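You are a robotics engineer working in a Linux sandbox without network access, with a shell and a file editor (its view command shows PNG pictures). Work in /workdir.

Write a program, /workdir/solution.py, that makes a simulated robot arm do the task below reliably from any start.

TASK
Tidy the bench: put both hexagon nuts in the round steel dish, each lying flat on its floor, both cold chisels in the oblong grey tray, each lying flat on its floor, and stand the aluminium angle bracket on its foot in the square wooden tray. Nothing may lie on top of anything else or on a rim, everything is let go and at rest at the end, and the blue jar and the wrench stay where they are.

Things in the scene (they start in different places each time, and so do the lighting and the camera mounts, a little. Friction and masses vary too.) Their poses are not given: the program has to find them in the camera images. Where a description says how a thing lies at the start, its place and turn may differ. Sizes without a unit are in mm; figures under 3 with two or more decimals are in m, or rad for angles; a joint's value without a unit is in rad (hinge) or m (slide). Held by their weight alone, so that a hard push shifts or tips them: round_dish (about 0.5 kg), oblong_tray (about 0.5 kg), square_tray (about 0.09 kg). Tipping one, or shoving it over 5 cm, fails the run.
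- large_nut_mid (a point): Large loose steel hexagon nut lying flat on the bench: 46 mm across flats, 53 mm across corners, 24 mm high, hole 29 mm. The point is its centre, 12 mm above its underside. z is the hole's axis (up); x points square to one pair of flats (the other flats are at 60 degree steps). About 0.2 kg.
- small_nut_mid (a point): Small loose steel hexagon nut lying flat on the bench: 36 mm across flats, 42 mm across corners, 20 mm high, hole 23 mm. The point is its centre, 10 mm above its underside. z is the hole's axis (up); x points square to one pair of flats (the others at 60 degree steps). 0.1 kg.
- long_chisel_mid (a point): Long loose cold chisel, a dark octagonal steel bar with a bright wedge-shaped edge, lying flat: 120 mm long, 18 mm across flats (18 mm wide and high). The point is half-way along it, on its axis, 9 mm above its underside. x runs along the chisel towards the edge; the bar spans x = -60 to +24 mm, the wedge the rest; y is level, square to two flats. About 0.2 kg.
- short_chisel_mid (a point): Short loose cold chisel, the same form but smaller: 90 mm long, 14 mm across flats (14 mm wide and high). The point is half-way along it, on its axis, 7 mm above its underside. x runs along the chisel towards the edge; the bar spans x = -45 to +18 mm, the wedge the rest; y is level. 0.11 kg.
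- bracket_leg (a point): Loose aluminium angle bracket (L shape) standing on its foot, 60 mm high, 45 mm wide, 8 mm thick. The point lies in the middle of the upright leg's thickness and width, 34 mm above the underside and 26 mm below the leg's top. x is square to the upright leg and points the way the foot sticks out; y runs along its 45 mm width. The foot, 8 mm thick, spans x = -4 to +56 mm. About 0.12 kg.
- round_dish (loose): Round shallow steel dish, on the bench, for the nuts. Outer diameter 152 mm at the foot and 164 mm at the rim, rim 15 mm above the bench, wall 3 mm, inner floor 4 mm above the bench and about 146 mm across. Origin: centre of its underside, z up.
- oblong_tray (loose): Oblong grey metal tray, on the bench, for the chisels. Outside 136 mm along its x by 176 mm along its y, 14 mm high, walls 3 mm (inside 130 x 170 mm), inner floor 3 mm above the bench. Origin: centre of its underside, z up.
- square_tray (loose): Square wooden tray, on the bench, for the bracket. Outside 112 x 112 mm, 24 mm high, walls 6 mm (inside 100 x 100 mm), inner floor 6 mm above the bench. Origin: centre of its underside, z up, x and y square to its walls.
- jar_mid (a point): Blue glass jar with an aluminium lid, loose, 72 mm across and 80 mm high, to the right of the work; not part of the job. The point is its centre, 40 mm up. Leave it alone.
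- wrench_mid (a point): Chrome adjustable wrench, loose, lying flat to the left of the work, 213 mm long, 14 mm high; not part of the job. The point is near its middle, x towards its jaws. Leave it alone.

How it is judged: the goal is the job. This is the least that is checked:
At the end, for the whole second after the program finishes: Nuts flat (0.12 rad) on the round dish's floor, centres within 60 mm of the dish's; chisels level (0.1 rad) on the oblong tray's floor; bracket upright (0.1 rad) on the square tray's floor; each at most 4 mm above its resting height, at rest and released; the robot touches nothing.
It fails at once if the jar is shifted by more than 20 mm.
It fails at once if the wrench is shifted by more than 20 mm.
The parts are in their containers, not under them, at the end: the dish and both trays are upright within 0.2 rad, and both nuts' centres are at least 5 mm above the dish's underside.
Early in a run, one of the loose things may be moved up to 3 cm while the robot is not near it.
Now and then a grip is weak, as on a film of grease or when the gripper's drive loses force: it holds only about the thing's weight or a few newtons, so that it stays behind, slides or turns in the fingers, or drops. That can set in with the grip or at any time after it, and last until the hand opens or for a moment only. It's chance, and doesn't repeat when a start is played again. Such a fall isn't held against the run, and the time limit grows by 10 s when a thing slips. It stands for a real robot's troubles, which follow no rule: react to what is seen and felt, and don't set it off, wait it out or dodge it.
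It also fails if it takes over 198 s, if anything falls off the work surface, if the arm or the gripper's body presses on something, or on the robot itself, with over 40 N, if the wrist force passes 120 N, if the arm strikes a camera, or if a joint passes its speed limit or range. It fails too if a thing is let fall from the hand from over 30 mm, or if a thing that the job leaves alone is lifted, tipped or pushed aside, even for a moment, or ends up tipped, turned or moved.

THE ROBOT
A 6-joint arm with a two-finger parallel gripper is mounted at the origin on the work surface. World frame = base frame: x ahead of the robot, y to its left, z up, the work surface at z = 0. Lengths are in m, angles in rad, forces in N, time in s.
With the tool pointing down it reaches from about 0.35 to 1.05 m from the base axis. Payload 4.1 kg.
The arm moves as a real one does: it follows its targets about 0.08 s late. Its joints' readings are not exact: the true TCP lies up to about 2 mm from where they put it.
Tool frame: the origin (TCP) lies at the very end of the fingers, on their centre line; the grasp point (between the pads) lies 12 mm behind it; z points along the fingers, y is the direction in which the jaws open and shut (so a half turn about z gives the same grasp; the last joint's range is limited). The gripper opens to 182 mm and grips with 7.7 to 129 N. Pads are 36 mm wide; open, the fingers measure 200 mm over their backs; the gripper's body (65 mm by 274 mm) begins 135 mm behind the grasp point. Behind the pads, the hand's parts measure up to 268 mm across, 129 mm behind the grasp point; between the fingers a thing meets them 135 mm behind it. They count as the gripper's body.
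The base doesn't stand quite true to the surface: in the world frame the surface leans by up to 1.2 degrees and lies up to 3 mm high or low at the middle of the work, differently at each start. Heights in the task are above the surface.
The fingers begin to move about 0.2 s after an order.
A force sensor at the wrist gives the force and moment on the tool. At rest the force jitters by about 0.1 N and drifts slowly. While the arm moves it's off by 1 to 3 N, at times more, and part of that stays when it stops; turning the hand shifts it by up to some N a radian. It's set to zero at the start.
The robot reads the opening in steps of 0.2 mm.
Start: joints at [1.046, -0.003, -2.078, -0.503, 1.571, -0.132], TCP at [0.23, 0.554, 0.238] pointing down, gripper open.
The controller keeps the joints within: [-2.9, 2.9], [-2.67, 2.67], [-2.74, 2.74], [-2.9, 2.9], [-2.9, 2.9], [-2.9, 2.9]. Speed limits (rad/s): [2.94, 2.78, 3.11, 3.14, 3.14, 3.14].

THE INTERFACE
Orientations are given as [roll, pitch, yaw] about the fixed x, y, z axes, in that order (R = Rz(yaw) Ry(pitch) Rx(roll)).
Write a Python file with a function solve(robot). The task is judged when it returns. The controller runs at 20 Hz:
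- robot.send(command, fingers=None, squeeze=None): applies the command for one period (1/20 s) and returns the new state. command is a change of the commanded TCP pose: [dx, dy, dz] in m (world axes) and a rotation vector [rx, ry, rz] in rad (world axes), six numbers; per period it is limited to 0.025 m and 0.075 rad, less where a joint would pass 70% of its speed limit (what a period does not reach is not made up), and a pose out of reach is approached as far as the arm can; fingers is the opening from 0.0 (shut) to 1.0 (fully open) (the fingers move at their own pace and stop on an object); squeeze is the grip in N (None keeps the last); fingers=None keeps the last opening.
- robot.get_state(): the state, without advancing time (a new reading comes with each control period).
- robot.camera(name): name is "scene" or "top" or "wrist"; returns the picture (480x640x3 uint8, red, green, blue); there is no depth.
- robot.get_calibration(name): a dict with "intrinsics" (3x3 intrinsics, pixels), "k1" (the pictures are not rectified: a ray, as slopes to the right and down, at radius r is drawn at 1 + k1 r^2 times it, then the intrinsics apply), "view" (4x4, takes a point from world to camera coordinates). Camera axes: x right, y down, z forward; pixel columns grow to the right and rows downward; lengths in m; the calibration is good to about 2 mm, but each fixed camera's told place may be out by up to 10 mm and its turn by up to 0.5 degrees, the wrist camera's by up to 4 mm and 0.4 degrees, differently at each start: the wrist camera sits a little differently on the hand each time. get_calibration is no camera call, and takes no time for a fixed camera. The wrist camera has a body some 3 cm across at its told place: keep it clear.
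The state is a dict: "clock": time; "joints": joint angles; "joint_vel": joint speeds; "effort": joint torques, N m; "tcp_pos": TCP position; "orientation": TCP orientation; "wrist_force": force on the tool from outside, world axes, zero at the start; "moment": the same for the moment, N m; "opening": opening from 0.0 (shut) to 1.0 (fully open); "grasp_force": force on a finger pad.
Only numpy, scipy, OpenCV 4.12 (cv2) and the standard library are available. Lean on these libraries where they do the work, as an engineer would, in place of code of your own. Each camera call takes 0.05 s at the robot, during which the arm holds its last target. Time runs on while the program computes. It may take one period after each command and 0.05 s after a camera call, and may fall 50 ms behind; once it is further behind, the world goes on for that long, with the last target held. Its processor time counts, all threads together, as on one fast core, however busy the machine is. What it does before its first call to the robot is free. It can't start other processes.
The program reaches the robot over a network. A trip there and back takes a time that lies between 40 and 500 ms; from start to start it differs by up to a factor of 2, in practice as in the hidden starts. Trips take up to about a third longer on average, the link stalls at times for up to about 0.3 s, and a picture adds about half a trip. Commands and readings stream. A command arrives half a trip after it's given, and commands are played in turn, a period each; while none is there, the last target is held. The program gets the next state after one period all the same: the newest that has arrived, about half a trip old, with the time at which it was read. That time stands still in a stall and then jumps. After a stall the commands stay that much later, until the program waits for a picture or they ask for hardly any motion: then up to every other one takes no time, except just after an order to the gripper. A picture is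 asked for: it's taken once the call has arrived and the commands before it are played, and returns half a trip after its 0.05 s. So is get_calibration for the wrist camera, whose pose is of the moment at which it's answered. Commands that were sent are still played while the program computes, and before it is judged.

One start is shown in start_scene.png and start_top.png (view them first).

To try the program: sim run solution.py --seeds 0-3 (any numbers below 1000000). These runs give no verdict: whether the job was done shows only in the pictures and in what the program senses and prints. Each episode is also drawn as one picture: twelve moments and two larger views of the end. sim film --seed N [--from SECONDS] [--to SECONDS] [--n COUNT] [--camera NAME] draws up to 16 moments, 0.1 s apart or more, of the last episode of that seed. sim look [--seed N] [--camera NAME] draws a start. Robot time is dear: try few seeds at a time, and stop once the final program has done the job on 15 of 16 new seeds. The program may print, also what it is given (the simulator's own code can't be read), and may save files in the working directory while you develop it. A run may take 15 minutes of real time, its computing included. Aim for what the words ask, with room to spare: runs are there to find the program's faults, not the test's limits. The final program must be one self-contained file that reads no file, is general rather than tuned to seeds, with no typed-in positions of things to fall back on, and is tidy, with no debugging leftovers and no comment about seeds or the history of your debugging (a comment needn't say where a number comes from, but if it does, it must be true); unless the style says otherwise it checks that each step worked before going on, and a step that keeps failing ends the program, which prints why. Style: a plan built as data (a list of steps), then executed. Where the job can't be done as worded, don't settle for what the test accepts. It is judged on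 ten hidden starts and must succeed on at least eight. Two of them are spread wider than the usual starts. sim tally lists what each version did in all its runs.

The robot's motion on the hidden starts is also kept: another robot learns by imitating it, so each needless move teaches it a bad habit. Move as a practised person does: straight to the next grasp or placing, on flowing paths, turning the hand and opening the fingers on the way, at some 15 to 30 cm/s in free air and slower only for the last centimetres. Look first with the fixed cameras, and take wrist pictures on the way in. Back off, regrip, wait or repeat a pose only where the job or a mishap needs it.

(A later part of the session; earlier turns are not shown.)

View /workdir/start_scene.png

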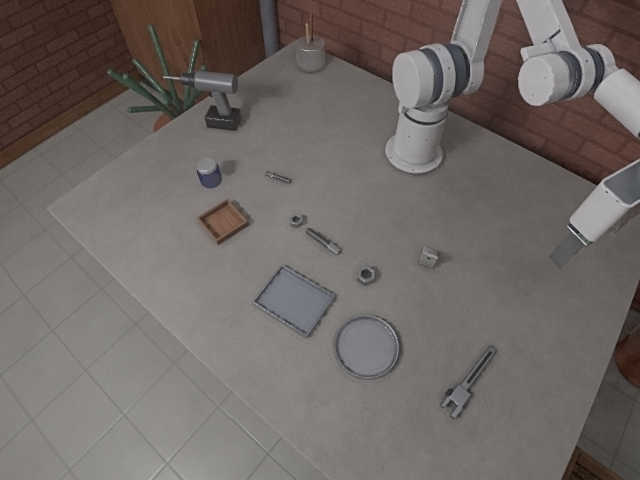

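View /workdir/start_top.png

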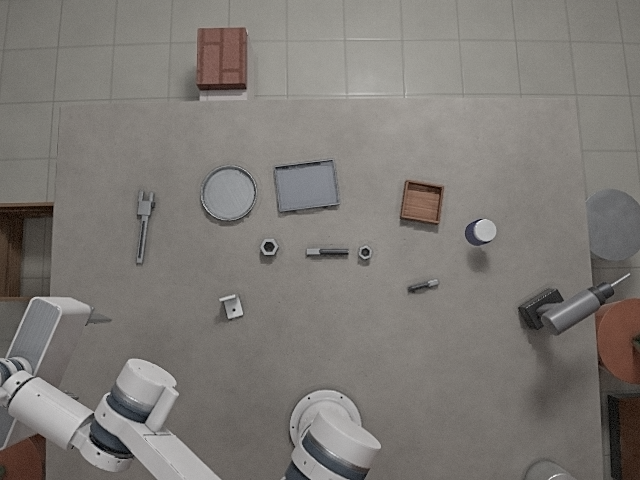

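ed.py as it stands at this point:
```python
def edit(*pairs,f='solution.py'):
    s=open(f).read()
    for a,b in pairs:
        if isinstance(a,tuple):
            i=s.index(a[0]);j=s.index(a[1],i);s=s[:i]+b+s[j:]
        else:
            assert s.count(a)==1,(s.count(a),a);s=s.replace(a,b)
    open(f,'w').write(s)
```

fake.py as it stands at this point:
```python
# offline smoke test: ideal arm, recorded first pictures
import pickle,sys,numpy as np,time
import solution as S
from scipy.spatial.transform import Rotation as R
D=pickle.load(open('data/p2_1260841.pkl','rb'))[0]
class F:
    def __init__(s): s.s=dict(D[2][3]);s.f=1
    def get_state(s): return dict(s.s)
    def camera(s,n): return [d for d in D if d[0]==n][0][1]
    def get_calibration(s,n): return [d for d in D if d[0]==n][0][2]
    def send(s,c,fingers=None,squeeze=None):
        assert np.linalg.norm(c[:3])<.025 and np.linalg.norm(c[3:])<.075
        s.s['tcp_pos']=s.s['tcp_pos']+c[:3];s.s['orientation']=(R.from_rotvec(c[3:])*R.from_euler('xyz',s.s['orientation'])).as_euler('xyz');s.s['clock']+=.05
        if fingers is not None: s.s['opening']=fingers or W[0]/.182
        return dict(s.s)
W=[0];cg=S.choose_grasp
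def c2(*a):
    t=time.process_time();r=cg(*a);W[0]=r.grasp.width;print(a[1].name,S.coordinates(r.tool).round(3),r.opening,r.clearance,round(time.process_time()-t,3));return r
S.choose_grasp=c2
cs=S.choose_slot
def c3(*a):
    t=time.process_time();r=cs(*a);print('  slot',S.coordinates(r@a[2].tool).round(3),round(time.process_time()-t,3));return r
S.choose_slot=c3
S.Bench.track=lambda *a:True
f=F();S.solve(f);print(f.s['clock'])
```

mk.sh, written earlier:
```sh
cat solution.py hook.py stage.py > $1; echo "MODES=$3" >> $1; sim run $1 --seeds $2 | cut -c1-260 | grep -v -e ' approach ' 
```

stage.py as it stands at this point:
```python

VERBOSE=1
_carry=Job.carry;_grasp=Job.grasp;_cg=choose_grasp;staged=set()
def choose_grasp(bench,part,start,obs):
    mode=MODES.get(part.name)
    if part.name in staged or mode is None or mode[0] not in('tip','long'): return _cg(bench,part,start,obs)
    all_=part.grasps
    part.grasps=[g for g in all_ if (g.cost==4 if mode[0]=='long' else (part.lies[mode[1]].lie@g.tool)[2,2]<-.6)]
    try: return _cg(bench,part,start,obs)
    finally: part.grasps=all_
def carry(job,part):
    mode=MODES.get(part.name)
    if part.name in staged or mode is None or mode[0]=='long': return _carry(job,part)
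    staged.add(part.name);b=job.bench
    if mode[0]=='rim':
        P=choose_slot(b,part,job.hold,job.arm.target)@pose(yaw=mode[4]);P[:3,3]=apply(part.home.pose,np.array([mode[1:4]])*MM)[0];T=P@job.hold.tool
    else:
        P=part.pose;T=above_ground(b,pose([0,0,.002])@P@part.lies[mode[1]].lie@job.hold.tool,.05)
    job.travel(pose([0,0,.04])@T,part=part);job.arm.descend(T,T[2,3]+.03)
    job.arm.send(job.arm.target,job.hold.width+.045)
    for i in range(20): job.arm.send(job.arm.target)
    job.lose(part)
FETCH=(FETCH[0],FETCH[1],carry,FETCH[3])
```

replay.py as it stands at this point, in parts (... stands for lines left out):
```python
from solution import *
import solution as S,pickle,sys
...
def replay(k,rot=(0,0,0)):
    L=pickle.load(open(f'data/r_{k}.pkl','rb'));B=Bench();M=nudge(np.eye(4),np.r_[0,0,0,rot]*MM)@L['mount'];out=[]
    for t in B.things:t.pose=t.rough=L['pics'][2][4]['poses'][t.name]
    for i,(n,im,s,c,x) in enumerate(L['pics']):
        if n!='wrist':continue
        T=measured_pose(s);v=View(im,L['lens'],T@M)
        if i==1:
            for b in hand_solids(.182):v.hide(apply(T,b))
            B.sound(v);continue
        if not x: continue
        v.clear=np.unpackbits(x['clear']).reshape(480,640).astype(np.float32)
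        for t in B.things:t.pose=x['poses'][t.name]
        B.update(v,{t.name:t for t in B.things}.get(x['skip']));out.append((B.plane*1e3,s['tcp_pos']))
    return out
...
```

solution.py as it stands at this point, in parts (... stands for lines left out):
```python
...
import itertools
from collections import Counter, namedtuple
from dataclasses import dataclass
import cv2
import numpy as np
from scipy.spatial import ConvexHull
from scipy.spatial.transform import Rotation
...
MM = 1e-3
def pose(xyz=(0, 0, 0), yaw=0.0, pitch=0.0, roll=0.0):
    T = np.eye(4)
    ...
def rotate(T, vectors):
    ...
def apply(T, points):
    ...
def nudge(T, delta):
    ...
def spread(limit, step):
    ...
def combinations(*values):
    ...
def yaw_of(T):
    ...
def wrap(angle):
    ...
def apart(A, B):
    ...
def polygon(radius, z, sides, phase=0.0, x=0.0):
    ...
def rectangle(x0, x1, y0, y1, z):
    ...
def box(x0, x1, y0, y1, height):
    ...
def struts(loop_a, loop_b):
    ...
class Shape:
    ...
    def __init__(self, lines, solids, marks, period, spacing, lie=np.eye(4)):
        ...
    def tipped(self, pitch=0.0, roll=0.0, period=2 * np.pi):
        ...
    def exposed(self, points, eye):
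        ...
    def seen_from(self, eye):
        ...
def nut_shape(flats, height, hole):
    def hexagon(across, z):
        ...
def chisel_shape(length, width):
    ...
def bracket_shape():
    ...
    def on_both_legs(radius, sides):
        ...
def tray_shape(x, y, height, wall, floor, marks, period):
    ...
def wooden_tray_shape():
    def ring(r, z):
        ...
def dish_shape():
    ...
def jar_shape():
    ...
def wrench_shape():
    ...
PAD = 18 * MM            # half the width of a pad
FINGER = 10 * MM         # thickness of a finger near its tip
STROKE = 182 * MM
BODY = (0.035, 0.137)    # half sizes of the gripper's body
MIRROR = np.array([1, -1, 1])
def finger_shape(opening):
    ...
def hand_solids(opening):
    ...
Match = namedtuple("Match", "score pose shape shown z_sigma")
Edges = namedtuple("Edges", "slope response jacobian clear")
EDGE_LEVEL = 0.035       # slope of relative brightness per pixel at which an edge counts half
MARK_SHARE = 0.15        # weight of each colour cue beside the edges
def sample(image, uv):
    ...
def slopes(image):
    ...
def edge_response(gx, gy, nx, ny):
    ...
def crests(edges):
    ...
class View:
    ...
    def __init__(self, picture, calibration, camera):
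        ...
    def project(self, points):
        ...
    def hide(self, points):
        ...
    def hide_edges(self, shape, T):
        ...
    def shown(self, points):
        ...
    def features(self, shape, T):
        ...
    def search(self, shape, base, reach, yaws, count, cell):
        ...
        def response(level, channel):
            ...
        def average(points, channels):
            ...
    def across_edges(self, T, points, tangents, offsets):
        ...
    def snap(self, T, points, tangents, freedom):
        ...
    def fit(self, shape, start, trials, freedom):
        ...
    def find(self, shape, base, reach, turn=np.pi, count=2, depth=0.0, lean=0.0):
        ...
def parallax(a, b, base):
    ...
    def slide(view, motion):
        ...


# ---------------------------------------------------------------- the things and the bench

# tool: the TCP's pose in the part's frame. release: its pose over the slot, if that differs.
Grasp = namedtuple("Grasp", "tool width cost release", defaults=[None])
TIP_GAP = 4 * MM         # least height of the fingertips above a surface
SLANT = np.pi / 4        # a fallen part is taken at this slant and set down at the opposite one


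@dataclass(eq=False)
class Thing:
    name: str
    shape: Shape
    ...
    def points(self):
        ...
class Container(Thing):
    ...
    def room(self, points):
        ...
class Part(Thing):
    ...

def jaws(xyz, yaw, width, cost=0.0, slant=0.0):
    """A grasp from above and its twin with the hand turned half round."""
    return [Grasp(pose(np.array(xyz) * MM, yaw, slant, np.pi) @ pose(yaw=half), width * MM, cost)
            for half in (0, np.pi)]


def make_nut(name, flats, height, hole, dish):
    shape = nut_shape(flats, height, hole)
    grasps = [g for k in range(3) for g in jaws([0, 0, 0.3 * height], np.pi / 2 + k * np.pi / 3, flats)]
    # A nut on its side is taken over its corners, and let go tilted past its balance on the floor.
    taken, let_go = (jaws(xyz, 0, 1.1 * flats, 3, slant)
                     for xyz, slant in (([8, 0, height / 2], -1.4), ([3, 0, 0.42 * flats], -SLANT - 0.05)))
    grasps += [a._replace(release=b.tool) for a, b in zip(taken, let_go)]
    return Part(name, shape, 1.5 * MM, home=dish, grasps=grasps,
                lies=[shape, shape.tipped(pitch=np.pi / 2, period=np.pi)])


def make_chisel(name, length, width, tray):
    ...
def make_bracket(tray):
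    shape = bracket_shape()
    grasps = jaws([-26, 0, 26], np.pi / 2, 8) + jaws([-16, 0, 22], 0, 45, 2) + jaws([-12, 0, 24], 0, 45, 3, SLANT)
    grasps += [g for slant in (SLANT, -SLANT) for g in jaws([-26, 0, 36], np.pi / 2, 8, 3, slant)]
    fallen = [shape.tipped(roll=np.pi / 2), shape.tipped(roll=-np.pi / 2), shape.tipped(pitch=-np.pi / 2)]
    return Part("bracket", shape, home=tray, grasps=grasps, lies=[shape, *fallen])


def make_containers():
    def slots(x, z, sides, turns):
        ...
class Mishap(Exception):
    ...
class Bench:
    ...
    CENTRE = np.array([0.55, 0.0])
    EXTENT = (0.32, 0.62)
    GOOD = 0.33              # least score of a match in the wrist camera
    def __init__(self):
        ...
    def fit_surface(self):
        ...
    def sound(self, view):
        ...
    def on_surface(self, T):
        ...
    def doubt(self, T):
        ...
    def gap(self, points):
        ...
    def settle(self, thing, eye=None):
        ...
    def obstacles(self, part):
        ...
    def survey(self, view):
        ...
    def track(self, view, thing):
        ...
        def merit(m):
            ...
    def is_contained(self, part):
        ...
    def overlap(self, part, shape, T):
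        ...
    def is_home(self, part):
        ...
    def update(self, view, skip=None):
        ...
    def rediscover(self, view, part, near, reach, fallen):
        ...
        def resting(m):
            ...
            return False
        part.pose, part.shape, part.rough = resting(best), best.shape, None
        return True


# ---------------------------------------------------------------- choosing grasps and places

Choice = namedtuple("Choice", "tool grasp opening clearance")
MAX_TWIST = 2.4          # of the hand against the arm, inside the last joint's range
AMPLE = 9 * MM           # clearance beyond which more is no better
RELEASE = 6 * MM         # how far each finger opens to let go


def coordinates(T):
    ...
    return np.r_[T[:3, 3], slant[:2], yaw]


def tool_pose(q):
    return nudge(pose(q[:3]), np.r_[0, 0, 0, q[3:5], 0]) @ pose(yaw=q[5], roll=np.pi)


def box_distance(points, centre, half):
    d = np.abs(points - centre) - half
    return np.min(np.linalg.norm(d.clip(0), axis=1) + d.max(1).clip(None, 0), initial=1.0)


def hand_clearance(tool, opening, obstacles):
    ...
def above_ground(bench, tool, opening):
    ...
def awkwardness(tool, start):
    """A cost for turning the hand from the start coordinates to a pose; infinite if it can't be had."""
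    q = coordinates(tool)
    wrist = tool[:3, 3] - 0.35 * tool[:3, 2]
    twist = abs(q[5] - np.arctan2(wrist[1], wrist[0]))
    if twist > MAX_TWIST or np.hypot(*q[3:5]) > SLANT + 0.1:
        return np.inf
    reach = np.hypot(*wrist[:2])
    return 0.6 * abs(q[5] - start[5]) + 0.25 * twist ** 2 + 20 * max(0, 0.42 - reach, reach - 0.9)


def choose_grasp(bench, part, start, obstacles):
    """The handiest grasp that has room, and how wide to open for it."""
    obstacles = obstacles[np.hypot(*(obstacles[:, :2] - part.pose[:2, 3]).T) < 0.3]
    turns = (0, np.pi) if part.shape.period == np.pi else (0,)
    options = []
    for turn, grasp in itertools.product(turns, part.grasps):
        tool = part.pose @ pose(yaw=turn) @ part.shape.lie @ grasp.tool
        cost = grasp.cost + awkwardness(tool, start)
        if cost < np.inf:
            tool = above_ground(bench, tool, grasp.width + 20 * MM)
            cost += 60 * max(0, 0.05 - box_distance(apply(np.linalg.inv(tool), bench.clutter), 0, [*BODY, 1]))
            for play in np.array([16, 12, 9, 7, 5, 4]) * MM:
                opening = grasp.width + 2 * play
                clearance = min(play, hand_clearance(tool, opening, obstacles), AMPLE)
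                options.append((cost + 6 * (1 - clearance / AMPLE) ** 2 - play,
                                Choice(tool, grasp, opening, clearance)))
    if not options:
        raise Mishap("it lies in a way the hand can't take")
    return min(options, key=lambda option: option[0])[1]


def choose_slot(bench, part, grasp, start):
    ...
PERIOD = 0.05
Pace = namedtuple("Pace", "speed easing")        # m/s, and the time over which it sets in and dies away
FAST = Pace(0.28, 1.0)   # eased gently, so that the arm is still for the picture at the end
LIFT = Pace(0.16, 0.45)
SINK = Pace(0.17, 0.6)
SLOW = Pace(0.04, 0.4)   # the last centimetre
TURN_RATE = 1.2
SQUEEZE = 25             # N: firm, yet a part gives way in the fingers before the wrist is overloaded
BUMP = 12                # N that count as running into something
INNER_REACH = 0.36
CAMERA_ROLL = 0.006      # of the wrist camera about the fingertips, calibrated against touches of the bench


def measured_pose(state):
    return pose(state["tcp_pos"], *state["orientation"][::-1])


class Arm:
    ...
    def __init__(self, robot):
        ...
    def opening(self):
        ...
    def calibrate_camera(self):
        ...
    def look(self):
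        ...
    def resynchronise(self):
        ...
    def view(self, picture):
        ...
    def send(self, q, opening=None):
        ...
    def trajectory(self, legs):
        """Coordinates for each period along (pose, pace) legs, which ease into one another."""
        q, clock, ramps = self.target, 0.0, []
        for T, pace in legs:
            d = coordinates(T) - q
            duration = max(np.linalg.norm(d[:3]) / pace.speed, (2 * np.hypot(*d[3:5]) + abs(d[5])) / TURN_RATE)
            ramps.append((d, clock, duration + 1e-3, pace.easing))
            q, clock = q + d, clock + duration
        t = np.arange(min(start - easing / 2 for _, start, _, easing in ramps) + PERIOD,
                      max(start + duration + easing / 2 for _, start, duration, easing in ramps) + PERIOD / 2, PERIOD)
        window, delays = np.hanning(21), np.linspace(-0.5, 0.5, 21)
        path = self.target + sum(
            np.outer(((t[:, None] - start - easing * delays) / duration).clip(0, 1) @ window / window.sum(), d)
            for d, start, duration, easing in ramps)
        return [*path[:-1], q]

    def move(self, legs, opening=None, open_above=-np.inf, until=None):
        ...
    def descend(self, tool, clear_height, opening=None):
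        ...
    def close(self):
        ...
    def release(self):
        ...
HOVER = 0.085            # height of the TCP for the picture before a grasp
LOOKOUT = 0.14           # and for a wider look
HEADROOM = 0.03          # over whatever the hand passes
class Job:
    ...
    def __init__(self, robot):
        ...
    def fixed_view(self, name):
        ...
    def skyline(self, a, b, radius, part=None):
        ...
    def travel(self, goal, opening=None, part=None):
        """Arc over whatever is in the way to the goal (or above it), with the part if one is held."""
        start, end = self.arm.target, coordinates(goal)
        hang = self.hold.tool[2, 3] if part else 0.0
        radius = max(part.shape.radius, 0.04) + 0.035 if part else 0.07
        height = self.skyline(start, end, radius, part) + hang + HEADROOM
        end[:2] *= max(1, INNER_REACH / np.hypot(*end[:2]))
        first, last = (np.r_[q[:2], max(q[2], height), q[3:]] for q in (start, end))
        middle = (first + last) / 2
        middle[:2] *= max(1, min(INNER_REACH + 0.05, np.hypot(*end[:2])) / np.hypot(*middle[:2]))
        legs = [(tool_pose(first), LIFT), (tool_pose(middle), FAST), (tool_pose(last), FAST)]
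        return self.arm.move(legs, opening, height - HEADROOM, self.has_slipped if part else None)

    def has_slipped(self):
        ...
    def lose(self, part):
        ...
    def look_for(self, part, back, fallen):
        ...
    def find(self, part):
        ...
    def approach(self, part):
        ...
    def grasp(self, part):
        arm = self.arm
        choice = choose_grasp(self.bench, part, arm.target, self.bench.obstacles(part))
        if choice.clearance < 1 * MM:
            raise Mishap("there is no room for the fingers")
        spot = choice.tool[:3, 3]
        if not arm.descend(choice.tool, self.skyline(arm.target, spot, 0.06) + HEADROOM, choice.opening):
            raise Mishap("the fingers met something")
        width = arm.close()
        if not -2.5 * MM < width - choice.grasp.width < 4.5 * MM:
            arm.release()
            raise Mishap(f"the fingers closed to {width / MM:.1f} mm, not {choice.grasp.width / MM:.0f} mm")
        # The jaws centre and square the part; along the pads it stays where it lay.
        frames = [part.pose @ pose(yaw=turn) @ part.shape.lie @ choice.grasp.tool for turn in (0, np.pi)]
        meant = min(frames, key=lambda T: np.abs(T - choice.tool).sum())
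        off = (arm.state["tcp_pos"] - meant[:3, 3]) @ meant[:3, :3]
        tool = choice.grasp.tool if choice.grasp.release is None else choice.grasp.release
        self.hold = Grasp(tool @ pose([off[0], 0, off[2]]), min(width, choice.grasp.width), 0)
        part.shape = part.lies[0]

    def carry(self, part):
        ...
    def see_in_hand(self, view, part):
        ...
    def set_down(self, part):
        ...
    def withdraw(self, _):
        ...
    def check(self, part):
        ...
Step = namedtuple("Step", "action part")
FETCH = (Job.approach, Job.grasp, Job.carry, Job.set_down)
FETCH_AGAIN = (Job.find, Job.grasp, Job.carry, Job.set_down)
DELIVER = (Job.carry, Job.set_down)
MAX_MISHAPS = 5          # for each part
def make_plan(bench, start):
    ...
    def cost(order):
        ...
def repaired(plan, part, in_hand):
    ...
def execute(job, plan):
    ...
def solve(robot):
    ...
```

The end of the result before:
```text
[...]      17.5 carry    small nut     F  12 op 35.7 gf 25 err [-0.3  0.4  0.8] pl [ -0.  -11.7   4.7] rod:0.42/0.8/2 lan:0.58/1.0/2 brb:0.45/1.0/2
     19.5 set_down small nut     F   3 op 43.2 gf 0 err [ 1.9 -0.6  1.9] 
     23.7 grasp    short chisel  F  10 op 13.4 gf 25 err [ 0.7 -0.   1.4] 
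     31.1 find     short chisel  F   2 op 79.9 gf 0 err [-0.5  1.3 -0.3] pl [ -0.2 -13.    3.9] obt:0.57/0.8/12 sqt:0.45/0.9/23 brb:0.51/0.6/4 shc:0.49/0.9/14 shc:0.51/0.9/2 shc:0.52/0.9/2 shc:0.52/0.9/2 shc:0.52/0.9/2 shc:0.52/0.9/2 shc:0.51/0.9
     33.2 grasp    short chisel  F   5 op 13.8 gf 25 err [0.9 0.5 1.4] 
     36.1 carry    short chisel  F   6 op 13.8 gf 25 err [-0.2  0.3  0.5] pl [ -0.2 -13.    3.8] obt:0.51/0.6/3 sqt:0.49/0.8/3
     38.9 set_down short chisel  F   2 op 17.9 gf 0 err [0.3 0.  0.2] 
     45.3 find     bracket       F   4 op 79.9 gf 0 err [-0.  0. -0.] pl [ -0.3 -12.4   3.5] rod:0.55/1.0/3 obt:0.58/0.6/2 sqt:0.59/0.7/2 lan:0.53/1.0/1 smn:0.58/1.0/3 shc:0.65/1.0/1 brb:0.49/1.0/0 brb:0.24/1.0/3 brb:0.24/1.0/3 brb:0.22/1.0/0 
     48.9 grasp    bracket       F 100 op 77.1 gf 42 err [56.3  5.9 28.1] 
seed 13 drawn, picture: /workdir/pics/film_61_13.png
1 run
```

```bash
cd /workdir; sim film --seed 13 --from 41 --to 52 --n 12; python3 - <<'E'
import pickle,numpy as np
np.set_printoptions(precision=2,suppress=True,linewidth=170)
L=pickle.load(open('data/r_1299612.pkl','rb'));print('\n'.join(L['ev'][-4:]))
for q,o,s in L['states'][-190::8]: print(round(s['clock'],1),q,s['tcp_pos'],s['joints'],s['wrist_force'])
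L=pickle.load(open('data/r_1283812.pkl','rb'));print('\n'.join(e for e in L['ev'] if 'approach' in e))
import glob
for f in glob.glob('data/r_*'):
    J=np.array([s[2]['joints'] for s in pickle.load(open(f,'rb'))['states']]);print(J.min(0),J.max(0))
E
```

View /workdir/pics/film_60_15.png

```text
picture: /workdir/pics/part_0_13.png
 38.9 set_down short chisel  F   2 op 17.9 gf 0 err [0.3 0.  0.2] 
 40.6 approach bracket       F   3 op 76.9 gf 0 err [-0.  0. -0.] pl [ -0.4 -12.9   3.8] obt:0.50/1.0/2 sqt:0.55/1.0/2 shc:0.55/1.0/3 wrw:0.42/0.6/17 brb:0.37/0.4/2
 45.3 find     bracket       F   4 op 79.9 gf 0 err [-0.  0. -0.] pl [ -0.3 -12.4   3.5] rod:0.55/1.0/3 obt:0.58/0.6/2 sqt:0.59/0.7/2 lan:0.53/1.0/1 smn:0.58/1.0/3 shc:0.65/1.0/1 brb:0.49/1.0/0 brb:0.24/1.0/3 brb:0.24/1.0/3 brb:0.22/1.0/0 
 48.9 grasp    bracket       F 100 op 77.1 gf 42 err [56.3  5.9 28.1] 
40.6 [0.61 0.13 0.01 0.   0.01 1.45] [0.61 0.13 0.01] [ 0.08  0.48 -2.19 -1.09  1.58 -1.37] [ 0.57 -0.06 -0.84]
41.0 [0.61 0.13 0.03 0.   0.01 1.45] [0.61 0.13 0.01] [ 0.08  0.48 -2.19 -1.09  1.58 -1.37] [ 0.87  0.03 -0.01]
41.4 [ 0.61  0.12  0.09  0.01 -0.01  1.41] [0.61 0.13 0.02] [ 0.08  0.45 -2.19 -1.05  1.58 -1.37] [ 0.65 -0.41 -1.78]
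41.8 [ 0.59  0.1   0.09  0.06 -0.13  1.25] [0.61 0.13 0.09] [ 0.08  0.31 -2.19 -0.95  1.58 -1.35] [1.57 0.26 2.58]
42.2 [ 0.56  0.07  0.1   0.11 -0.26  1.05] [0.59 0.11 0.09] [ 0.03  0.25 -2.34 -1.13  1.62 -1.25] [ 0.96  0.52 -0.3 ]
42.6 [ 0.54  0.04  0.1   0.16 -0.39  0.85] [0.56 0.08 0.1 ] [-0.06  0.24 -2.51 -1.42  1.69 -1.13] [ 0.58 -0.26  0.28]
43.0 [ 0.51  0.02  0.1   0.21 -0.52  0.66] [0.54 0.05 0.1 ] [-0.17  0.32 -2.66 -1.77  1.79 -1.03] [0.42 0.33 0.26]
43.4 [ 0.49 -0.01  0.1   0.26 -0.65  0.47] [0.53 0.03 0.1 ] [-0.3   0.5  -2.74 -2.11  1.9  -0.93] [ 0.9  -0.05 -0.49]
43.8 [ 0.48 -0.03  0.11  0.28 -0.72  0.37] [ 0.54 -0.    0.1 ] [-0.44  0.78 -2.74 -2.45  2.05 -0.82] [ 0.38 -0.15 -0.17]
44.8 [ 0.48 -0.03  0.11  0.28 -0.72  0.37] [ 0.53 -0.03  0.09] [-0.55  0.98 -2.74 -2.68  2.17 -0.76] [ 0.24  0.07 -0.32]
45.2 [ 0.48 -0.03  0.11  0.28 -0.72  0.37] [ 0.53 -0.03  0.09] [-0.56  0.98 -2.74 -2.68  2.17 -0.76] [ 0.23  0.24 -0.15]
45.7 [ 0.53 -0.03  0.09  0.28 -0.71  0.37] [ 0.53 -0.03  0.09] [-0.56  0.98 -2.74 -2.68  2.17 -0.76] [ 0.34  0.19 -0.14]
46.1 [ 0.52 -0.03  0.1   0.24 -0.6   0.37] [ 0.53 -0.03  0.09] [-0.56  0.98 -2.74 -2.67  2.17 -0.76] [ 0.23  0.25 -0.18]
46.5 [ 0.49 -0.03  0.11  0.15 -0.38  0.36] [ 0.53 -0.03  0.09] [-0.5   0.76 -2.74 -2.39  2.06 -0.74] [ 0.03 -0.03 -0.29]
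46.9 [ 0.47 -0.03  0.13  0.07 -0.16  0.36] [ 0.52 -0.03  0.1 ] [-0.41  0.31 -2.73 -1.79  1.88 -0.71] [ 0.56  0.12 -0.3 ]
47.3 [ 0.46 -0.03  0.14  0.01 -0.02  0.36] [ 0.5  -0.04  0.12] [-0.32 -0.   -2.62 -1.21  1.7  -0.66] [0.51 1.18 0.17]
47.7 [ 0.46 -0.03  0.14 -0.   -0.    0.36] [ 0.48 -0.04  0.13] [-0.26 -0.08 -2.51 -0.9   1.6  -0.61] [1.02 0.45 0.8 ]
48.7 [ 0.46 -0.03  0.14 -0.   -0.    0.36] [ 0.48 -0.04  0.13] [-0.24 -0.09 -2.49 -0.83  1.57 -0.6 ] [0.99 0.25 0.13]
49.5 [ 0.48 -0.03  0.13  0.   -0.01  0.36] [ 0.48 -0.04  0.13] [-0.24 -0.09 -2.49 -0.83  1.57 -0.6 ] [0.84 0.24 0.13]
49.9 [ 0.48 -0.03  0.12  0.06 -0.17  0.36] [ 0.48 -0.04  0.13] [-0.24 -0.09 -2.49 -0.83  1.57 -0.6 ] [ 0.15  0.24 -1.07]
50.3 [ 0.48 -0.03  0.11  0.15 -0.39  0.36] [ 0.49 -0.03  0.13] [-0.28 -0.09 -2.59 -1.07  1.65 -0.64] [1.38 0.34 1.42]
50.8 [ 0.48 -0.02  0.1   0.24 -0.62  0.36] [ 0.5  -0.03  0.12] [-0.38  0.12 -2.74 -1.58  1.83 -0.71] [0.98 0.91 0.73]
51.1 [ 0.49 -0.02  0.06  0.28 -0.72  0.36] [ 0.54 -0.03  0.11] [-0.47  0.53 -2.74 -2.12  2.01 -0.75] [ 0.7   0.63 -0.3 ]
51.5 [ 0.49 -0.02  0.03  0.28 -0.72  0.36] [ 0.53 -0.03  0.07] [-0.54  0.98 -2.7  -2.6   2.14 -0.76] [-0.65  0.83 -0.04]
  2.0 approach small nut     F   2 op 71.6 gf 0 err [-0.2  0.8  1.8] pl [-1.1  7.  16.9] rod:0.42/1.0/3 sqt:0.37/0.5/5 wrw:0.47/1.0/8 lan:0.62/1.0/2 smn:0.52/0.9/29 shc:0.51/0.6/3
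 30.3 approach large nut     F   2 op 82.6 gf 0 err [1.  0.2 0.9] pl [-1.9  4.2 15.1] rod:0.57/1.0/0 obt:0.36/0.3/2 sqt:0.47/1.0/2 smn:0.54/1.0/9 wrw:0.41/0.6/11 lan:0.58/1.0/1 shc:0.63/1.0/2
 50.3 approach short chisel  F   2 op 50.0 gf 0 err [-0.  -0.4  0.5] pl [-2.2  3.8 15.6] rod:0.33/0.5/3 sqt:0.56/1.0/2 lan:0.28/0.5/7 loc:0.51/1.0/1 shc:0.54/1.0/1
 65.6 approach long chisel   F   2 op 152.1 gf 0 err [ 0.1 -0.9  1. ] pl [-2.4  2.9 15.6] obt:0.51/0.6/2 sqt:0.50/0.7/3 shc:0.53/1.0/4 brb:0.50/0.9/2 loc:0.44/1.0/3
 74.2 approach bracket       F   2 op 50.0 gf 0 err [0.2 0.5 0.7] pl [-2.5  3.  15.7] brb:0.51/1.0/2
[-0.86 -0.12 -2.65 -1.38  1.57 -1.11] [ 1.05  0.61 -1.92 -0.5   1.59  1.31]
[-0.85 -0.27 -2.71 -1.43  1.56 -0.22] [ 1.05  0.62 -1.85 -0.5   1.58  0.93]
[-0.83 -0.09 -2.74 -2.71  1.51 -2.56] [ 1.05  1.11 -2.08 -0.5   2.19 -0.13]
[-0.95 -0.12 -2.66 -1.4   1.48 -1.22] [ 1.05  0.54 -2.02 -0.5   1.59  0.81]
[-0.7  -0.1  -2.66 -1.35  1.55 -0.32] [ 1.05  0.65 -1.82 -0.5   1.57  1.23]
[-0.76 -0.1  -2.63 -1.33  1.55 -1.86] [ 1.05  0.64 -1.82 -0.5   1.57  0.77]
[-0.86 -0.14 -2.58 -2.51  1.08 -1.9 ] [ 1.05  1.04 -1.1   0.4   1.69  0.99]
[-1.05 -0.13 -2.57 -1.35  1.57 -2.35] [ 1.05  0.62 -1.88 -0.5   1.59  0.36]
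[-1.05 -0.11 -2.74 -1.44  1.55 -0.59] [ 1.05  0.54 -2.   -0.5   1.57  1.89]
[-0.89 -0.4  -2.68 -1.38  1.57 -1.8 ] [ 1.05  0.59 -1.9  -0.5   1.58  1.41]
[-1.31 -0.16 -2.71 -2.76  0.93 -1.53] [ 1.08  1.22 -1.67  0.09  2.15  1.16]
[-0.92 -0.27 -2.65 -1.32  1.56 -1.74] [ 1.05  0.63 -1.84 -0.5   1.57  1.59]
[-0.86 -0.49 -2.73 -1.32  1.55 -1.81] [ 1.05  0.6  -1.91 -0.5   1.57  1.05]
[-0.76 -0.05 -2.69 -1.46  1.56 -0.19] [ 1.05  0.63 -1.86 -0.5   1.58  1.5 ]
[-0.93 -0.11 -2.7  -1.38  1.56 -1.23] [ 1.05  0.59 -1.95 -0.5   1.57  0.83]
[-0.73 -0.2  -2.64 -1.32  1.57 -1.75] [ 1.05  0.56 -2.   -0.5   1.59  1.37]
```

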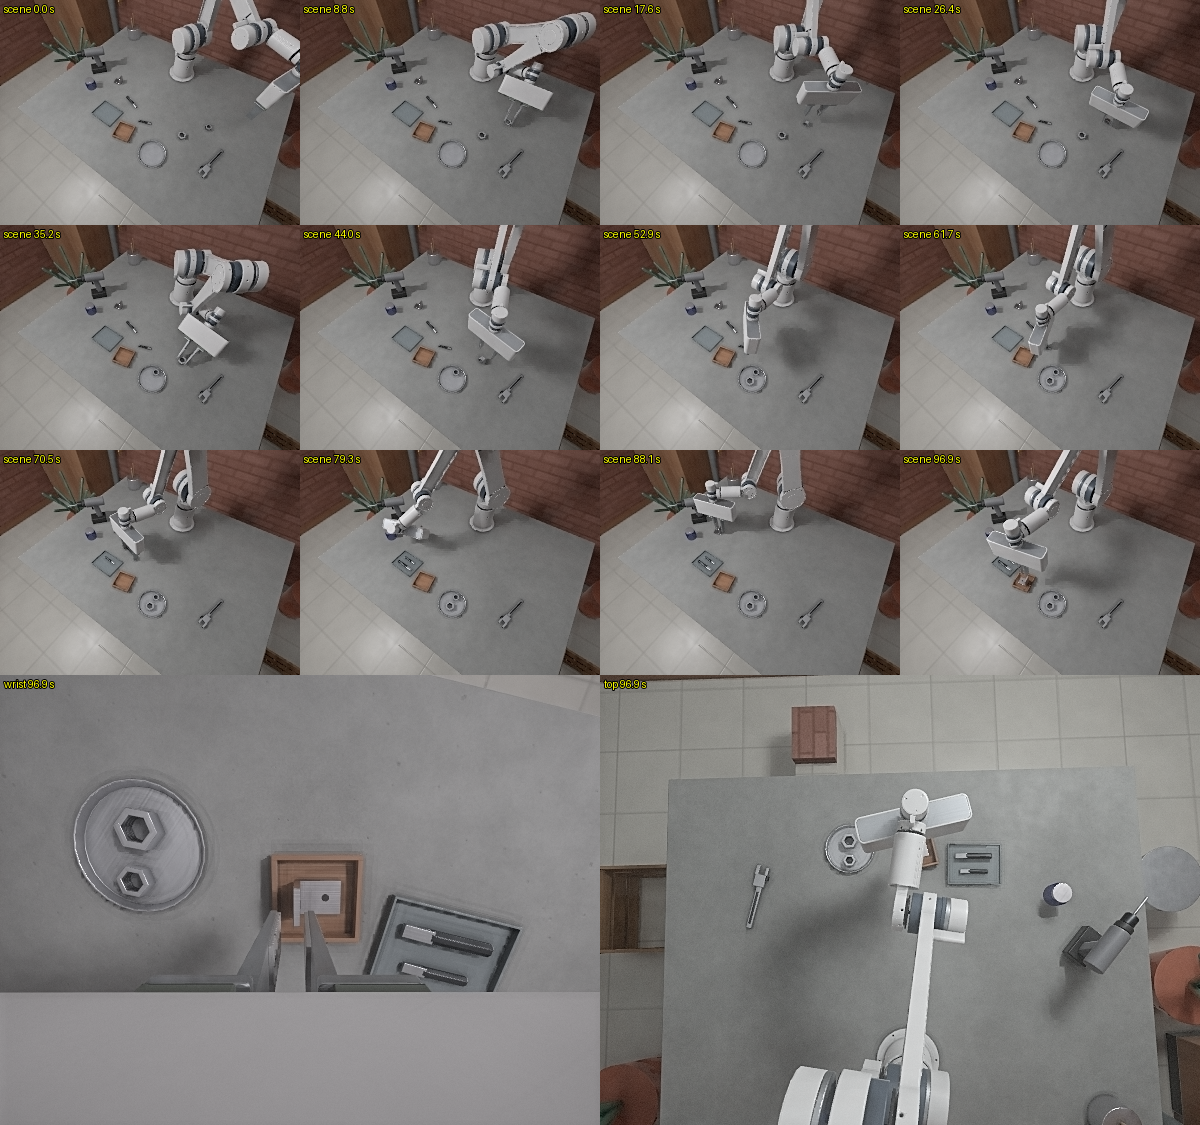

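```bash
cd /workdir; cat > fk.py <<'E'
from solution import *
import pickle,glob
np.set_printoptions(precision=4,suppress=True,linewidth=170)
S=[s[2] for f in glob.glob('data/r_*') for s in pickle.load(open(f,'rb'))['states'][::10]]
A=[];b=[]
for s in S:
    q=s['joints'];T=measured_pose(s);r=np.array([np.cos(q[0]),np.sin(q[0]),0]);n=np.array([-r[1],r[0],0]);z=np.eye(3)[2]
    d=lambda a:np.sin(a)*r+np.cos(a)*z
    A.append(np.c_[z,d(q[1]),d(q[1]-q[2]),n,d(q[1]-q[2]+q[3]),T[:3,2]]);b.append(T[:3,3])
A=np.vstack(A);b=np.concatenate(b);x=np.linalg.lstsq(A,b,rcond=None)[0];print(x,np.abs(A@x-b).max())
print(np.sqrt(x[1]**2+x[2]**2+2*x[1]*x[2]*np.cos(2.74)))
print([s['tcp_pos'] for s in S if s['joints'][2]<-2.72][:12])
E
python3 fk.py
```

```text
[0.3116 0.4483 0.4265 0.0787 0.2227 0.3155] 1.887379141862766e-15
0.17577195219098954
[array([0.5269, 0.0355, 0.1043]), array([0.5355, 0.0001, 0.0964]), array([ 0.527 , -0.0257,  0.0908]), array([ 0.5268, -0.0258,  0.0905]), array([ 0.5274, -0.0261,  0.0906]), array([ 0.5307, -0.031 ,  0.0859]), array([ 0.5272, -0.0314,  0.1125]), array([ 0.3106, -0.2483,  0.0616]), array([ 0.3692, -0.1337,  0.0655]), array([ 0.3596, -0.0415,  0.1287])]
```

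```bash
cd /workdir; python3 - <<'E'
from ed import edit
edit(("INNER_REACH = 0.36\n",""),
(("        end[:2] *= max(1, INNER","        return self.arm.move(legs, opening, height"),'''        first, last = (tool_pose(np.r_[q[:2], max(q[2], height), q[3:]]) for q in (start, end))
        legs = [(first, LIFT), (last, FAST)]
'''),
('''            d = coordinates(T) - q
            duration = max(np.linalg.norm(d[:3]) / pace.speed, (2 * np.hypot(*d[3:5]) + abs(d[5])) / TURN_RATE)
            ramps.append((d, clock, duration + 1e-3, pace.easing))
            q, clock = q + d, clock + duration
''','''            for point in np.linspace(q, coordinates(T), 7)[1:]:
                while stretch(tool_pose(point)) < FOLDED:        # swing out round the base
                    point[:2] *= 1.01
                d = point - q
                duration = max(np.linalg.norm(d[:3]) / pace.speed, (2 * np.hypot(*d[3:5]) + abs(d[5])) / TURN_RATE)
                ramps.append((d, clock, duration + 1e-3, pace.easing))
                q, clock = point, clock + duration
'''),
('''def box_distance''','''def stretch(tool):
    """Distance from the shoulder to the fourth joint; the link lengths are fitted to joint readings."""
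    wrist = tool[:3, 3] - HAND_LENGTH * tool[:3, 2]
    swing = np.arctan2(wrist[1], wrist[0]) - np.arcsin(min(1, 0.0787 / np.hypot(*wrist[:2])))
    across = np.array([-np.sin(swing), np.cos(swing), 0])
    link = np.cross(tool[:3, 2], across)
    return np.linalg.norm(wrist - 0.2227 * link / np.linalg.norm(link) - 0.0787 * across - [0, 0, 0.3116])


def within_reach(tool):
    """The tool pose, leaned a little about its tip if it is too near the base to be had as it is."""
    across = np.cross([0, 0, 1], tool[:3, 3]) / np.hypot(*tool[:2, 3])
    for lean in np.arange(0, 0.25, 0.02):
        leaned = nudge(tool, np.r_[0, 0, 0, lean * across @ tool[:3, :3]])
        if stretch(leaned) > FOLDED + 1 * MM:
            return leaned
    return tool


def box_distance'''),
("AMPLE = ","FOLDED = 0.182           # least stretch of the arm, just short of the elbow's limit\nHAND_LENGTH = 0.3155     # from the fifth joint to the TCP\nAMPLE = "),
(("    wrist = tool[:3, 3] - 0.35","    return 0.6 * abs"),'''    wrist = tool[:3, 3] - HAND_LENGTH * tool[:3, 2]
    twist, reach = abs(q[5] - np.arctan2(wrist[1], wrist[0])), np.hypot(*wrist[:2])
    if twist > MAX_TWIST or np.hypot(*q[3:5]) > SLANT + 0.1 or reach < 0.33 or stretch(tool) < FOLDED:
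        return np.inf
'''),
("20 * max(0, 0.42 - reach, reach - 0.9)","20 * max(0, reach - 0.9)"),
("        tool = part.pose @ pose(yaw=turn) @ part.shape.lie @ grasp.tool\n","        meant = part.pose @ pose(yaw=turn) @ part.shape.lie @ grasp.tool\n        if meant[2, 2] > -0.5:\n            continue\n        tool = within_reach(meant)\n"),
("Choice(tool, grasp, opening, clearance)","Choice(tool, meant, grasp, opening, clearance)"),
('Choice = namedtuple("Choice", "tool grasp opening clearance")','# meant: the pose the grasp asks for. tool: the nearest to it that the arm and the surface allow.\nChoice = namedtuple("Choice", "tool meant grasp opening clearance")'),
(("        frames = [part.pose","        part.shape = part.lies[0]"),'''        off = np.linalg.inv(choice.meant) @ measured_pose(arm.state)
        tool = choice.grasp.tool if choice.grasp.release is None else choice.grasp.release
        self.hold = Grasp(tool @ pose([off[0, 3], 0, off[2, 3]], pitch=np.arcsin(off[0, 2])),
                          min(width, choice.grasp.width), 0)
'''),
('''def make_nut''','''def righting(shape, xyz, yaw, width, side):
    """Grasps for a fallen part with the hand nearly upright. It is set down on an edge,
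    tilted past its balance, and settles the right way up as it is let go."""
    tilt = pose(yaw=yaw, pitch=side * (SLANT - 1.35)) @ pose(yaw=-yaw)
    tilt[2, 3] = -apply(tilt, np.vstack(shape.solids))[:, 2].min()
    return [g._replace(release=tilt @ g.tool) for g in jaws(xyz, yaw, width, 5, side * 1.35)]


def make_nut'''),
(("    # A nut on its side is taken","    return Part(name, shape, 1.5"),"    grasps += righting(shape, [8, 0, height / 2], 0, 1.1 * flats, -1)        # over the bevelled corners\n"),
(" + jaws([-12, 0, 24], 0, 45, 3, SLANT)"," + righting(shape, [-15, 0, 10], 0, 45, 1)"),
(("    grasps += [g for slant in (SLANT","    fallen = ["),'''    for side in (1, -1):
        grasps += jaws([-26, 0, 36], np.pi / 2, 8, 3, side * SLANT) + righting(shape, [-26, 0, 36], np.pi / 2, 8, side)
'''),
("SLANT = np.pi / 4        # a fallen part is taken at this slant and set down at the opposite one","SLANT = np.pi / 4        # of the hand when it rights a fallen part"),
)
edit(("(part.lies[mode[1]].lie@g.tool)[2,2]<-.6)]","(part.lies[mode[1]].lie@g.tool)[2,2]<-.6)]+(jaws([-22,0,38],0,45,0,SLANT) if mode==('tip',3) else [])"),
("    else:\n        P=part.pose;","    elif mode[0]=='at':\n        T=within_reach(pose([0,0,.004])@b.on_surface(pose([mode[1],mode[2],0],mode[3]))@job.hold.tool)\n    else:\n        P=part.pose if mode[1]!=3 else b.on_surface(pose([.56,-.05,0],-.6+yaw_of(part.pose)*0));"),f='stage.py')
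E
OMP_NUM_THREADS=1 python3 fake.py | tail -8
python3 - <<'E'
from solution import *
import pickle,glob
for f in glob.glob('data/r_*'):
    P=pickle.load(open(f,'rb'))['pics'][2][4]
    if P: P=P['poses'];print(f,round(min(np.hypot(*T[:2,3]) for T in P.values()),3),P['bracket'][:2,3].round(2),round(yaw_of(P['bracket']),1),[(P[k][:2,3].round(2),round(yaw_of(P[k]),1)) for k in('short chisel','small nut')])
E
```

```text
  slot [ 0.663 -0.266  0.01   0.    -0.    -1.576] 0.003
  slot [ 0.663 -0.266  0.01   0.    -0.    -1.576] 0.002
large nut [ 0.498 -0.283  0.007  0.     0.    -1.157] 0.078 0.009000000000000001 0.009
large nut [ 0.498 -0.283  0.007  0.     0.    -1.157] 0.078 0.009000000000000001 0.007
  slot [ 0.733 -0.057  0.011  0.     0.    -0.   ] 0.03
  slot [ 0.733 -0.057  0.011  0.     0.    -0.   ] 0.02
Done: every part was seen in its container.
36.70000000000005
data/r_1287232.pkl 0.429 [0.55 0.12] 1.0 [(array([ 0.4 , -0.35]), np.float64(-2.1)), (array([0.42, 0.22]), np.float64(-0.2))]
data/r_1292549.pkl 0.431 [ 0.55 -0.03] 0.8 [(array([0.43, 0.2 ]), np.float64(-2.7)), (array([ 0.36, -0.3 ]), np.float64(-0.1))]
data/r_1299612.pkl 0.451 [ 0.49 -0.02] -2.8 [(array([ 0.46, -0.35]), np.float64(-2.3)), (array([ 0.41, -0.2 ]), np.float64(-0.3))]
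data/r_1270473.pkl 0.45 [0.51 0.4 ] -3.0 [(array([ 0.52, -0.07]), np.float64(2.4)), (array([ 0.41, -0.39]), np.float64(-0.5))]
data/r_1260841.pkl 0.423 [0.53 0.19] -1.5 [(array([ 0.41, -0.11]), np.float64(3.0)), (array([0.44, 0.39]), np.float64(0.3))]
data/r_1318758.pkl 0.457 [0.37 0.39] -2.8 [(array([0.38, 0.26]), np.float64(2.8)), (array([ 0.5 , -0.03]), np.float64(-0.1))]
data/r_1281386.pkl 0.445 [0.4  0.18] -2.3 [(array([0.53, 0.09]), np.float64(-0.5)), (array([ 0.5 , -0.18]), np.float64(-0.1))]
data/r_1276098.pkl 0.471 [0.48 0.19] 2.2 [(array([0.47, 0.37]), np.float64(1.4)), (array([0.51, 0.04]), np.float64(-0.5))]
data/r_1296580.pkl 0.419 [0.49 0.14] 1.8 [(array([ 0.55, -0.08]), np.float64(-1.4)), (array([ 0.27, -0.32]), np.float64(0.3))]
data/r_1256977.pkl 0.438 [0.46 0.25] 1.9 [(array([0.36, 0.39]), np.float64(2.7)), (array([ 0.43, -0.15]), np.float64(-0.3))]
data/r_1283812.pkl 0.488 [ 0.36 -0.36] -1.4 [(array([0.54, 0.02]), np.float64(1.9)), (array([0.34, 0.38]), np.float64(0.1))]
data/r_1260223.pkl 0.46 [0.58 0.03] -0.1 [(array([0.44, 0.32]), np.float64(-0.5)), (array([ 0.4 , -0.36]), np.float64(-0.3))]
data/r_1251990.pkl 0.452 [ 0.54 -0.05] 0.3 [(array([0.52, 0.1 ]), np.float64(1.4)), (array([ 0.36, -0.27]), np.float64(-0.1))]
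data/r_1295142.pkl 0.433 [0.45 0.41] 2.1 [(array([0.43, 0.23]), np.float64(2.6)), (array([ 0.45, -0.3 ]), np.float64(-0.1))]
data/r_1262357.pkl 0.457 [ 0.33 -0.33] -2.6 [(array([0.56, 0.24]), np.float64(-2.6)), (array([ 0.54, -0.02]), np.float64(-0.3))]
```

```bash
cd /workdir; sed -i 's/pose(\[.56,-.05,0\],-.6+yaw_of(part.pose)\*0)/pose([.57,.03,0],-.6)/' stage.py
sh mk.sh stage_c.py 12 "{'bracket':('tip',3),'short chisel':('at',.385,0.02,-1.5),'small nut':('at',.35,-.16,-.3)}"; ls -t pics | head -1
```

```text
seed 12: ran (95.3 s, 4.02 s of it while the program computed)
  peaks (forces smoothed over 0.04 s; joint_speed as a share of its limit): {'wrist_N': 14.88, 'joint_speed': 0.45}
  printed:
    carry failed for the small nut: it slipped out of the fingers
    carry failed for the bracket: it slipped out of the fingers
    carry failed for the short chisel: it slipped out of the fingers
    grasp failed for the short chisel: the fingers closed to 11.3 mm, not 14 mm
    Done: every part was seen in its container.
    key 1260223
      6.5 grasp    large nut     F   3 op 45.8 gf 25 err [0.4 0.4 0.7] 
      8.7 carry    large nut     F   4 op 45.8 gf 25 err [0.4 1.1 0.9] pl [ 2.7  0.2 -1.2] rod:0.47/0.6/2 smn:0.39/0.4/8
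     11.7 set_down large nut     F  10 op 52.2 gf 0 err [ 2.1 -0.8  2.6] 
     15.8 grasp    small nut     F   2 op 35.7 gf 25 err [0.4 0.3 1.2] 
     21.6 find     small nut     F   2 op 79.9 gf 0 err [-0.3  1.3 -0.8] pl [ 2.8  3.9 -9.9] rod:0.52/0.7/2 lan:0.50/1.0/2 smn:0.58/1.0/2 smn:0.19/1.0/9 smn:0.58/1.0/0 smn:0.21/1.0/5
     23.5 grasp    small nut     F   4 op 35.7 gf 25 err [0.9 0.2 1.2] 
     25.9 carry    small nut     F   6 op 35.7 gf 25 err [0.1 0.7 1.1] pl [ 2.8  4.8 -9.5] rod:0.44/0.8/2 lan:0.60/1.0/2
     28.6 set_down small nut     F  11 op 37.5 gf 0 err [-0.2 -1.8  1.4] 
     34.3 grasp    long chisel   F   3 op 17.7 gf 25 err [0.6 1.  0.9] 
     36.6 carry    long chisel   F   7 op 17.7 gf 25 err [-0.   0.8  1. ] pl [  2.4   4.  -10.3] obt:0.54/0.8/0 sqt:0.43/0.4/1 brb:0.46/1.0/0
     39.8 set_down long chisel   F  10 op 24.9 gf 0 err [1.2 0.7 1.6] 
     46.1 grasp    bracket       F   6 op 44.2 gf 25 err [0.5 1.1 0.7] 
     54.3 find     bracket       F   2 op 79.9 gf 0 err [-0.2  0.5  0. ] pl [  2.2   6.4 -10.1] obt:0.60/1.0/1 sqt:0.53/0.8/2 loc:0.49/1.0/2 brb:0.30/1.0/24 brb:0.25/0.5/86 brb:0.29/0.8/96 brb:0.47/1.0/24 brb:0.38/1.0/1 brb:0.31/0.8/4 brb:0.33/0.
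     57.5 grasp    bracket       F   6 op 44.7 gf 25 err [0.8 0.5 1.5] 
     60.2 carry    bracket       F   8 op 44.7 gf 25 err [0.  0.  1.1] pl [  2.1   6.4 -10.2] obt:0.44/0.5/3 sqt:0.45/0.8/2 loc:0.44/0.6/1 wrw:0.38/1.0/21
     64.1 set_down bracket       F   3 op 48.8 gf 0 err [0.1 0.9 0.5] 
     69.4 grasp    short chisel  F   2 op 13.6 gf 25 err [0.3 0.4 0.9] 
     75.7 find     short chisel  F   5 op 79.9 gf 0 err [-0.4 -0.  -0.4] pl [  2.1   6.9 -10.3] obt:0.53/0.6/2 loc:0.35/1.0/7 shc:0.71/1.0/3 shc:0.73/1.0/0
     77.8 grasp    short chisel  F  13 op 16.6 gf 0 err [0.8 0.5 1. ] 
     80.9 find     short chisel  F   2 op 79.9 gf 0 err [-0.6 -0.  -0.6] pl [  2.1   7.1 -10.4] obt:0.56/0.6/4 loc:0.37/1.0/2 shc:0.66/1.0/3 shc:0.70/1.0/0
     82.9 grasp    short chisel  F   3 op 12.2 gf 22 err [0.8 0.6 1.2] 
     85.4 carry    short chisel  F   4 op 12.2 gf 22 err [-0.2  0.   1. ] pl [  2.1   7.1 -10.4] obt:0.55/0.7/7 loc:0.50/1.0/5
     88.3 set_down short chisel  F   2 op 15.0 gf 0 err [0.8 1.2 1.1] 
     90.1 withdraw               F   2 op 24.2 gf 0 err [-0.5  1.2  0.9] pl [  2.    7.  -10.3] obt:0.55/0.8/4 loc:0.57/0.9/2 shc:0.74/1.0/3
     91.9 check    bracket       F   0 op 24.2 gf 0 err [-0.5  1.2  0.9] pl [  2.    7.  -10.3] sqt:0.54/1.0/4 brb:0.59/1.0/9
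     91.9 check    small nut     F   0 op 24.2 gf 0 err [-0.5  1.2  0.9] pl [  2.    7.  -10.3] rod:0.21/1.0/6 smn:0.25/1.0/5 rod:0.40/1.0/13 smn:0.48/1.0/5
seed 12 drawn, picture: /workdir/pics/film_62_12.png
1 run
film_62_12.png
```

```bash
cd /workdir; sed -i "s/out.append((B.plane\*1e3,s\['tcp_pos'\]))/out.append((B.plane*1e3,s['tcp_pos'],B.doubt(T)*1e3,len(B.soundings)))/" replay.py; cat > t10.py <<'E'
from replay import *
import glob
for f in sorted(glob.glob('data/r_*')):
    try:o=replay(f[7:-4])
    except TypeError: continue
    print(f[7:-4],' '.join(f"{(p-o[-1][0])@[1,x[0]-.55,x[1]]:4.1f}/{d:.1f}/{n:<2}" for p,x,d,n in o[:8]))
E
OMP_NUM_THREADS=1 python3 t10.py
```

View /workdir/pics/film_62_12.png

```text
1251990  2.0/1.5/2  -0.4/1.6/3   0.9/0.9/11  0.7/1.1/12  1.2/0.8/19  1.6/1.2/20  0.7/0.9/26  0.7/0.6/33
1256977  3.2/1.4/2   1.4/1.0/9   1.2/0.8/16  1.1/1.1/20  0.0/0.9/25 -0.6/0.8/30 -0.3/0.6/36 -0.1/0.6/44
1260223  0.7/1.4/2  -2.6/4.2/2   1.6/1.2/7   1.3/0.9/14  0.5/0.8/21  1.2/1.1/21 -0.1/0.7/28  0.0/0.6/34
1260841  1.1/1.0/5   1.0/0.9/9   1.0/0.9/13  1.2/0.9/20  1.2/0.7/24  0.7/0.7/29  0.4/0.6/33  0.1/0.6/38
1262357  0.6/1.1/5  -0.3/1.8/5   0.8/0.9/13  0.3/0.9/20  0.5/0.7/27  0.2/0.8/31  0.2/0.7/38  0.1/0.6/45
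1270473 -0.0/1.8/3   0.4/1.2/10  1.4/0.9/15  0.5/0.8/22  0.3/0.8/29  0.2/0.8/31  0.2/0.6/38  0.0/0.6/43
1276098  0.6/2.3/2   0.3/1.1/6   0.7/0.8/14  0.4/0.8/21  0.8/0.7/28  0.6/0.7/31  0.2/0.7/38  0.0/0.6/45
1281386 -0.4/1.2/5  -0.1/0.8/13 -0.0/0.7/20 -0.4/0.7/27 -0.3/0.8/32 -0.1/0.7/39 -0.0/0.6/44  0.2/0.5/52
1283812  1.0/1.2/6   0.5/0.9/13  0.3/0.8/20  1.1/1.0/20  0.5/0.7/23  0.3/0.7/29  0.8/0.8/29  0.6/0.7/36
1287232  1.6/1.3/5   1.1/1.0/12  0.4/0.8/20 -0.4/0.7/27  0.1/0.7/31 -0.2/1.0/31 -0.1/0.9/34 -0.3/0.8/38
1292549  0.3/1.3/3  -0.8/1.1/7   0.3/0.9/12 -0.1/1.0/17  1.5/1.4/17 -0.2/0.8/25  0.6/0.7/32 -0.1/0.8/36
1295142  0.7/1.3/4   1.1/0.9/12  1.1/0.8/18  0.7/0.6/26  0.6/0.6/33  0.9/0.9/34  0.4/0.6/42  0.3/0.5/45
1296580  2.1/1.2/5   2.2/0.9/12  1.9/0.8/20  1.8/0.9/24  1.1/0.7/28  0.7/0.7/36  0.4/0.6/40  0.3/0.6/42
1299612  0.8/1.1/5   1.4/1.8/5   0.3/1.1/10  0.1/0.9/17 -0.4/1.1/20  0.2/0.7/25  0.1/0.6/26 -0.0/0.6/31
1318758 -1.5/2.1/3   1.2/1.4/6   0.1/0.9/12 -0.4/0.8/20  0.0/0.9/24 -0.3/1.0/27 -0.5/0.7/31 -0.1/0.7/38
```

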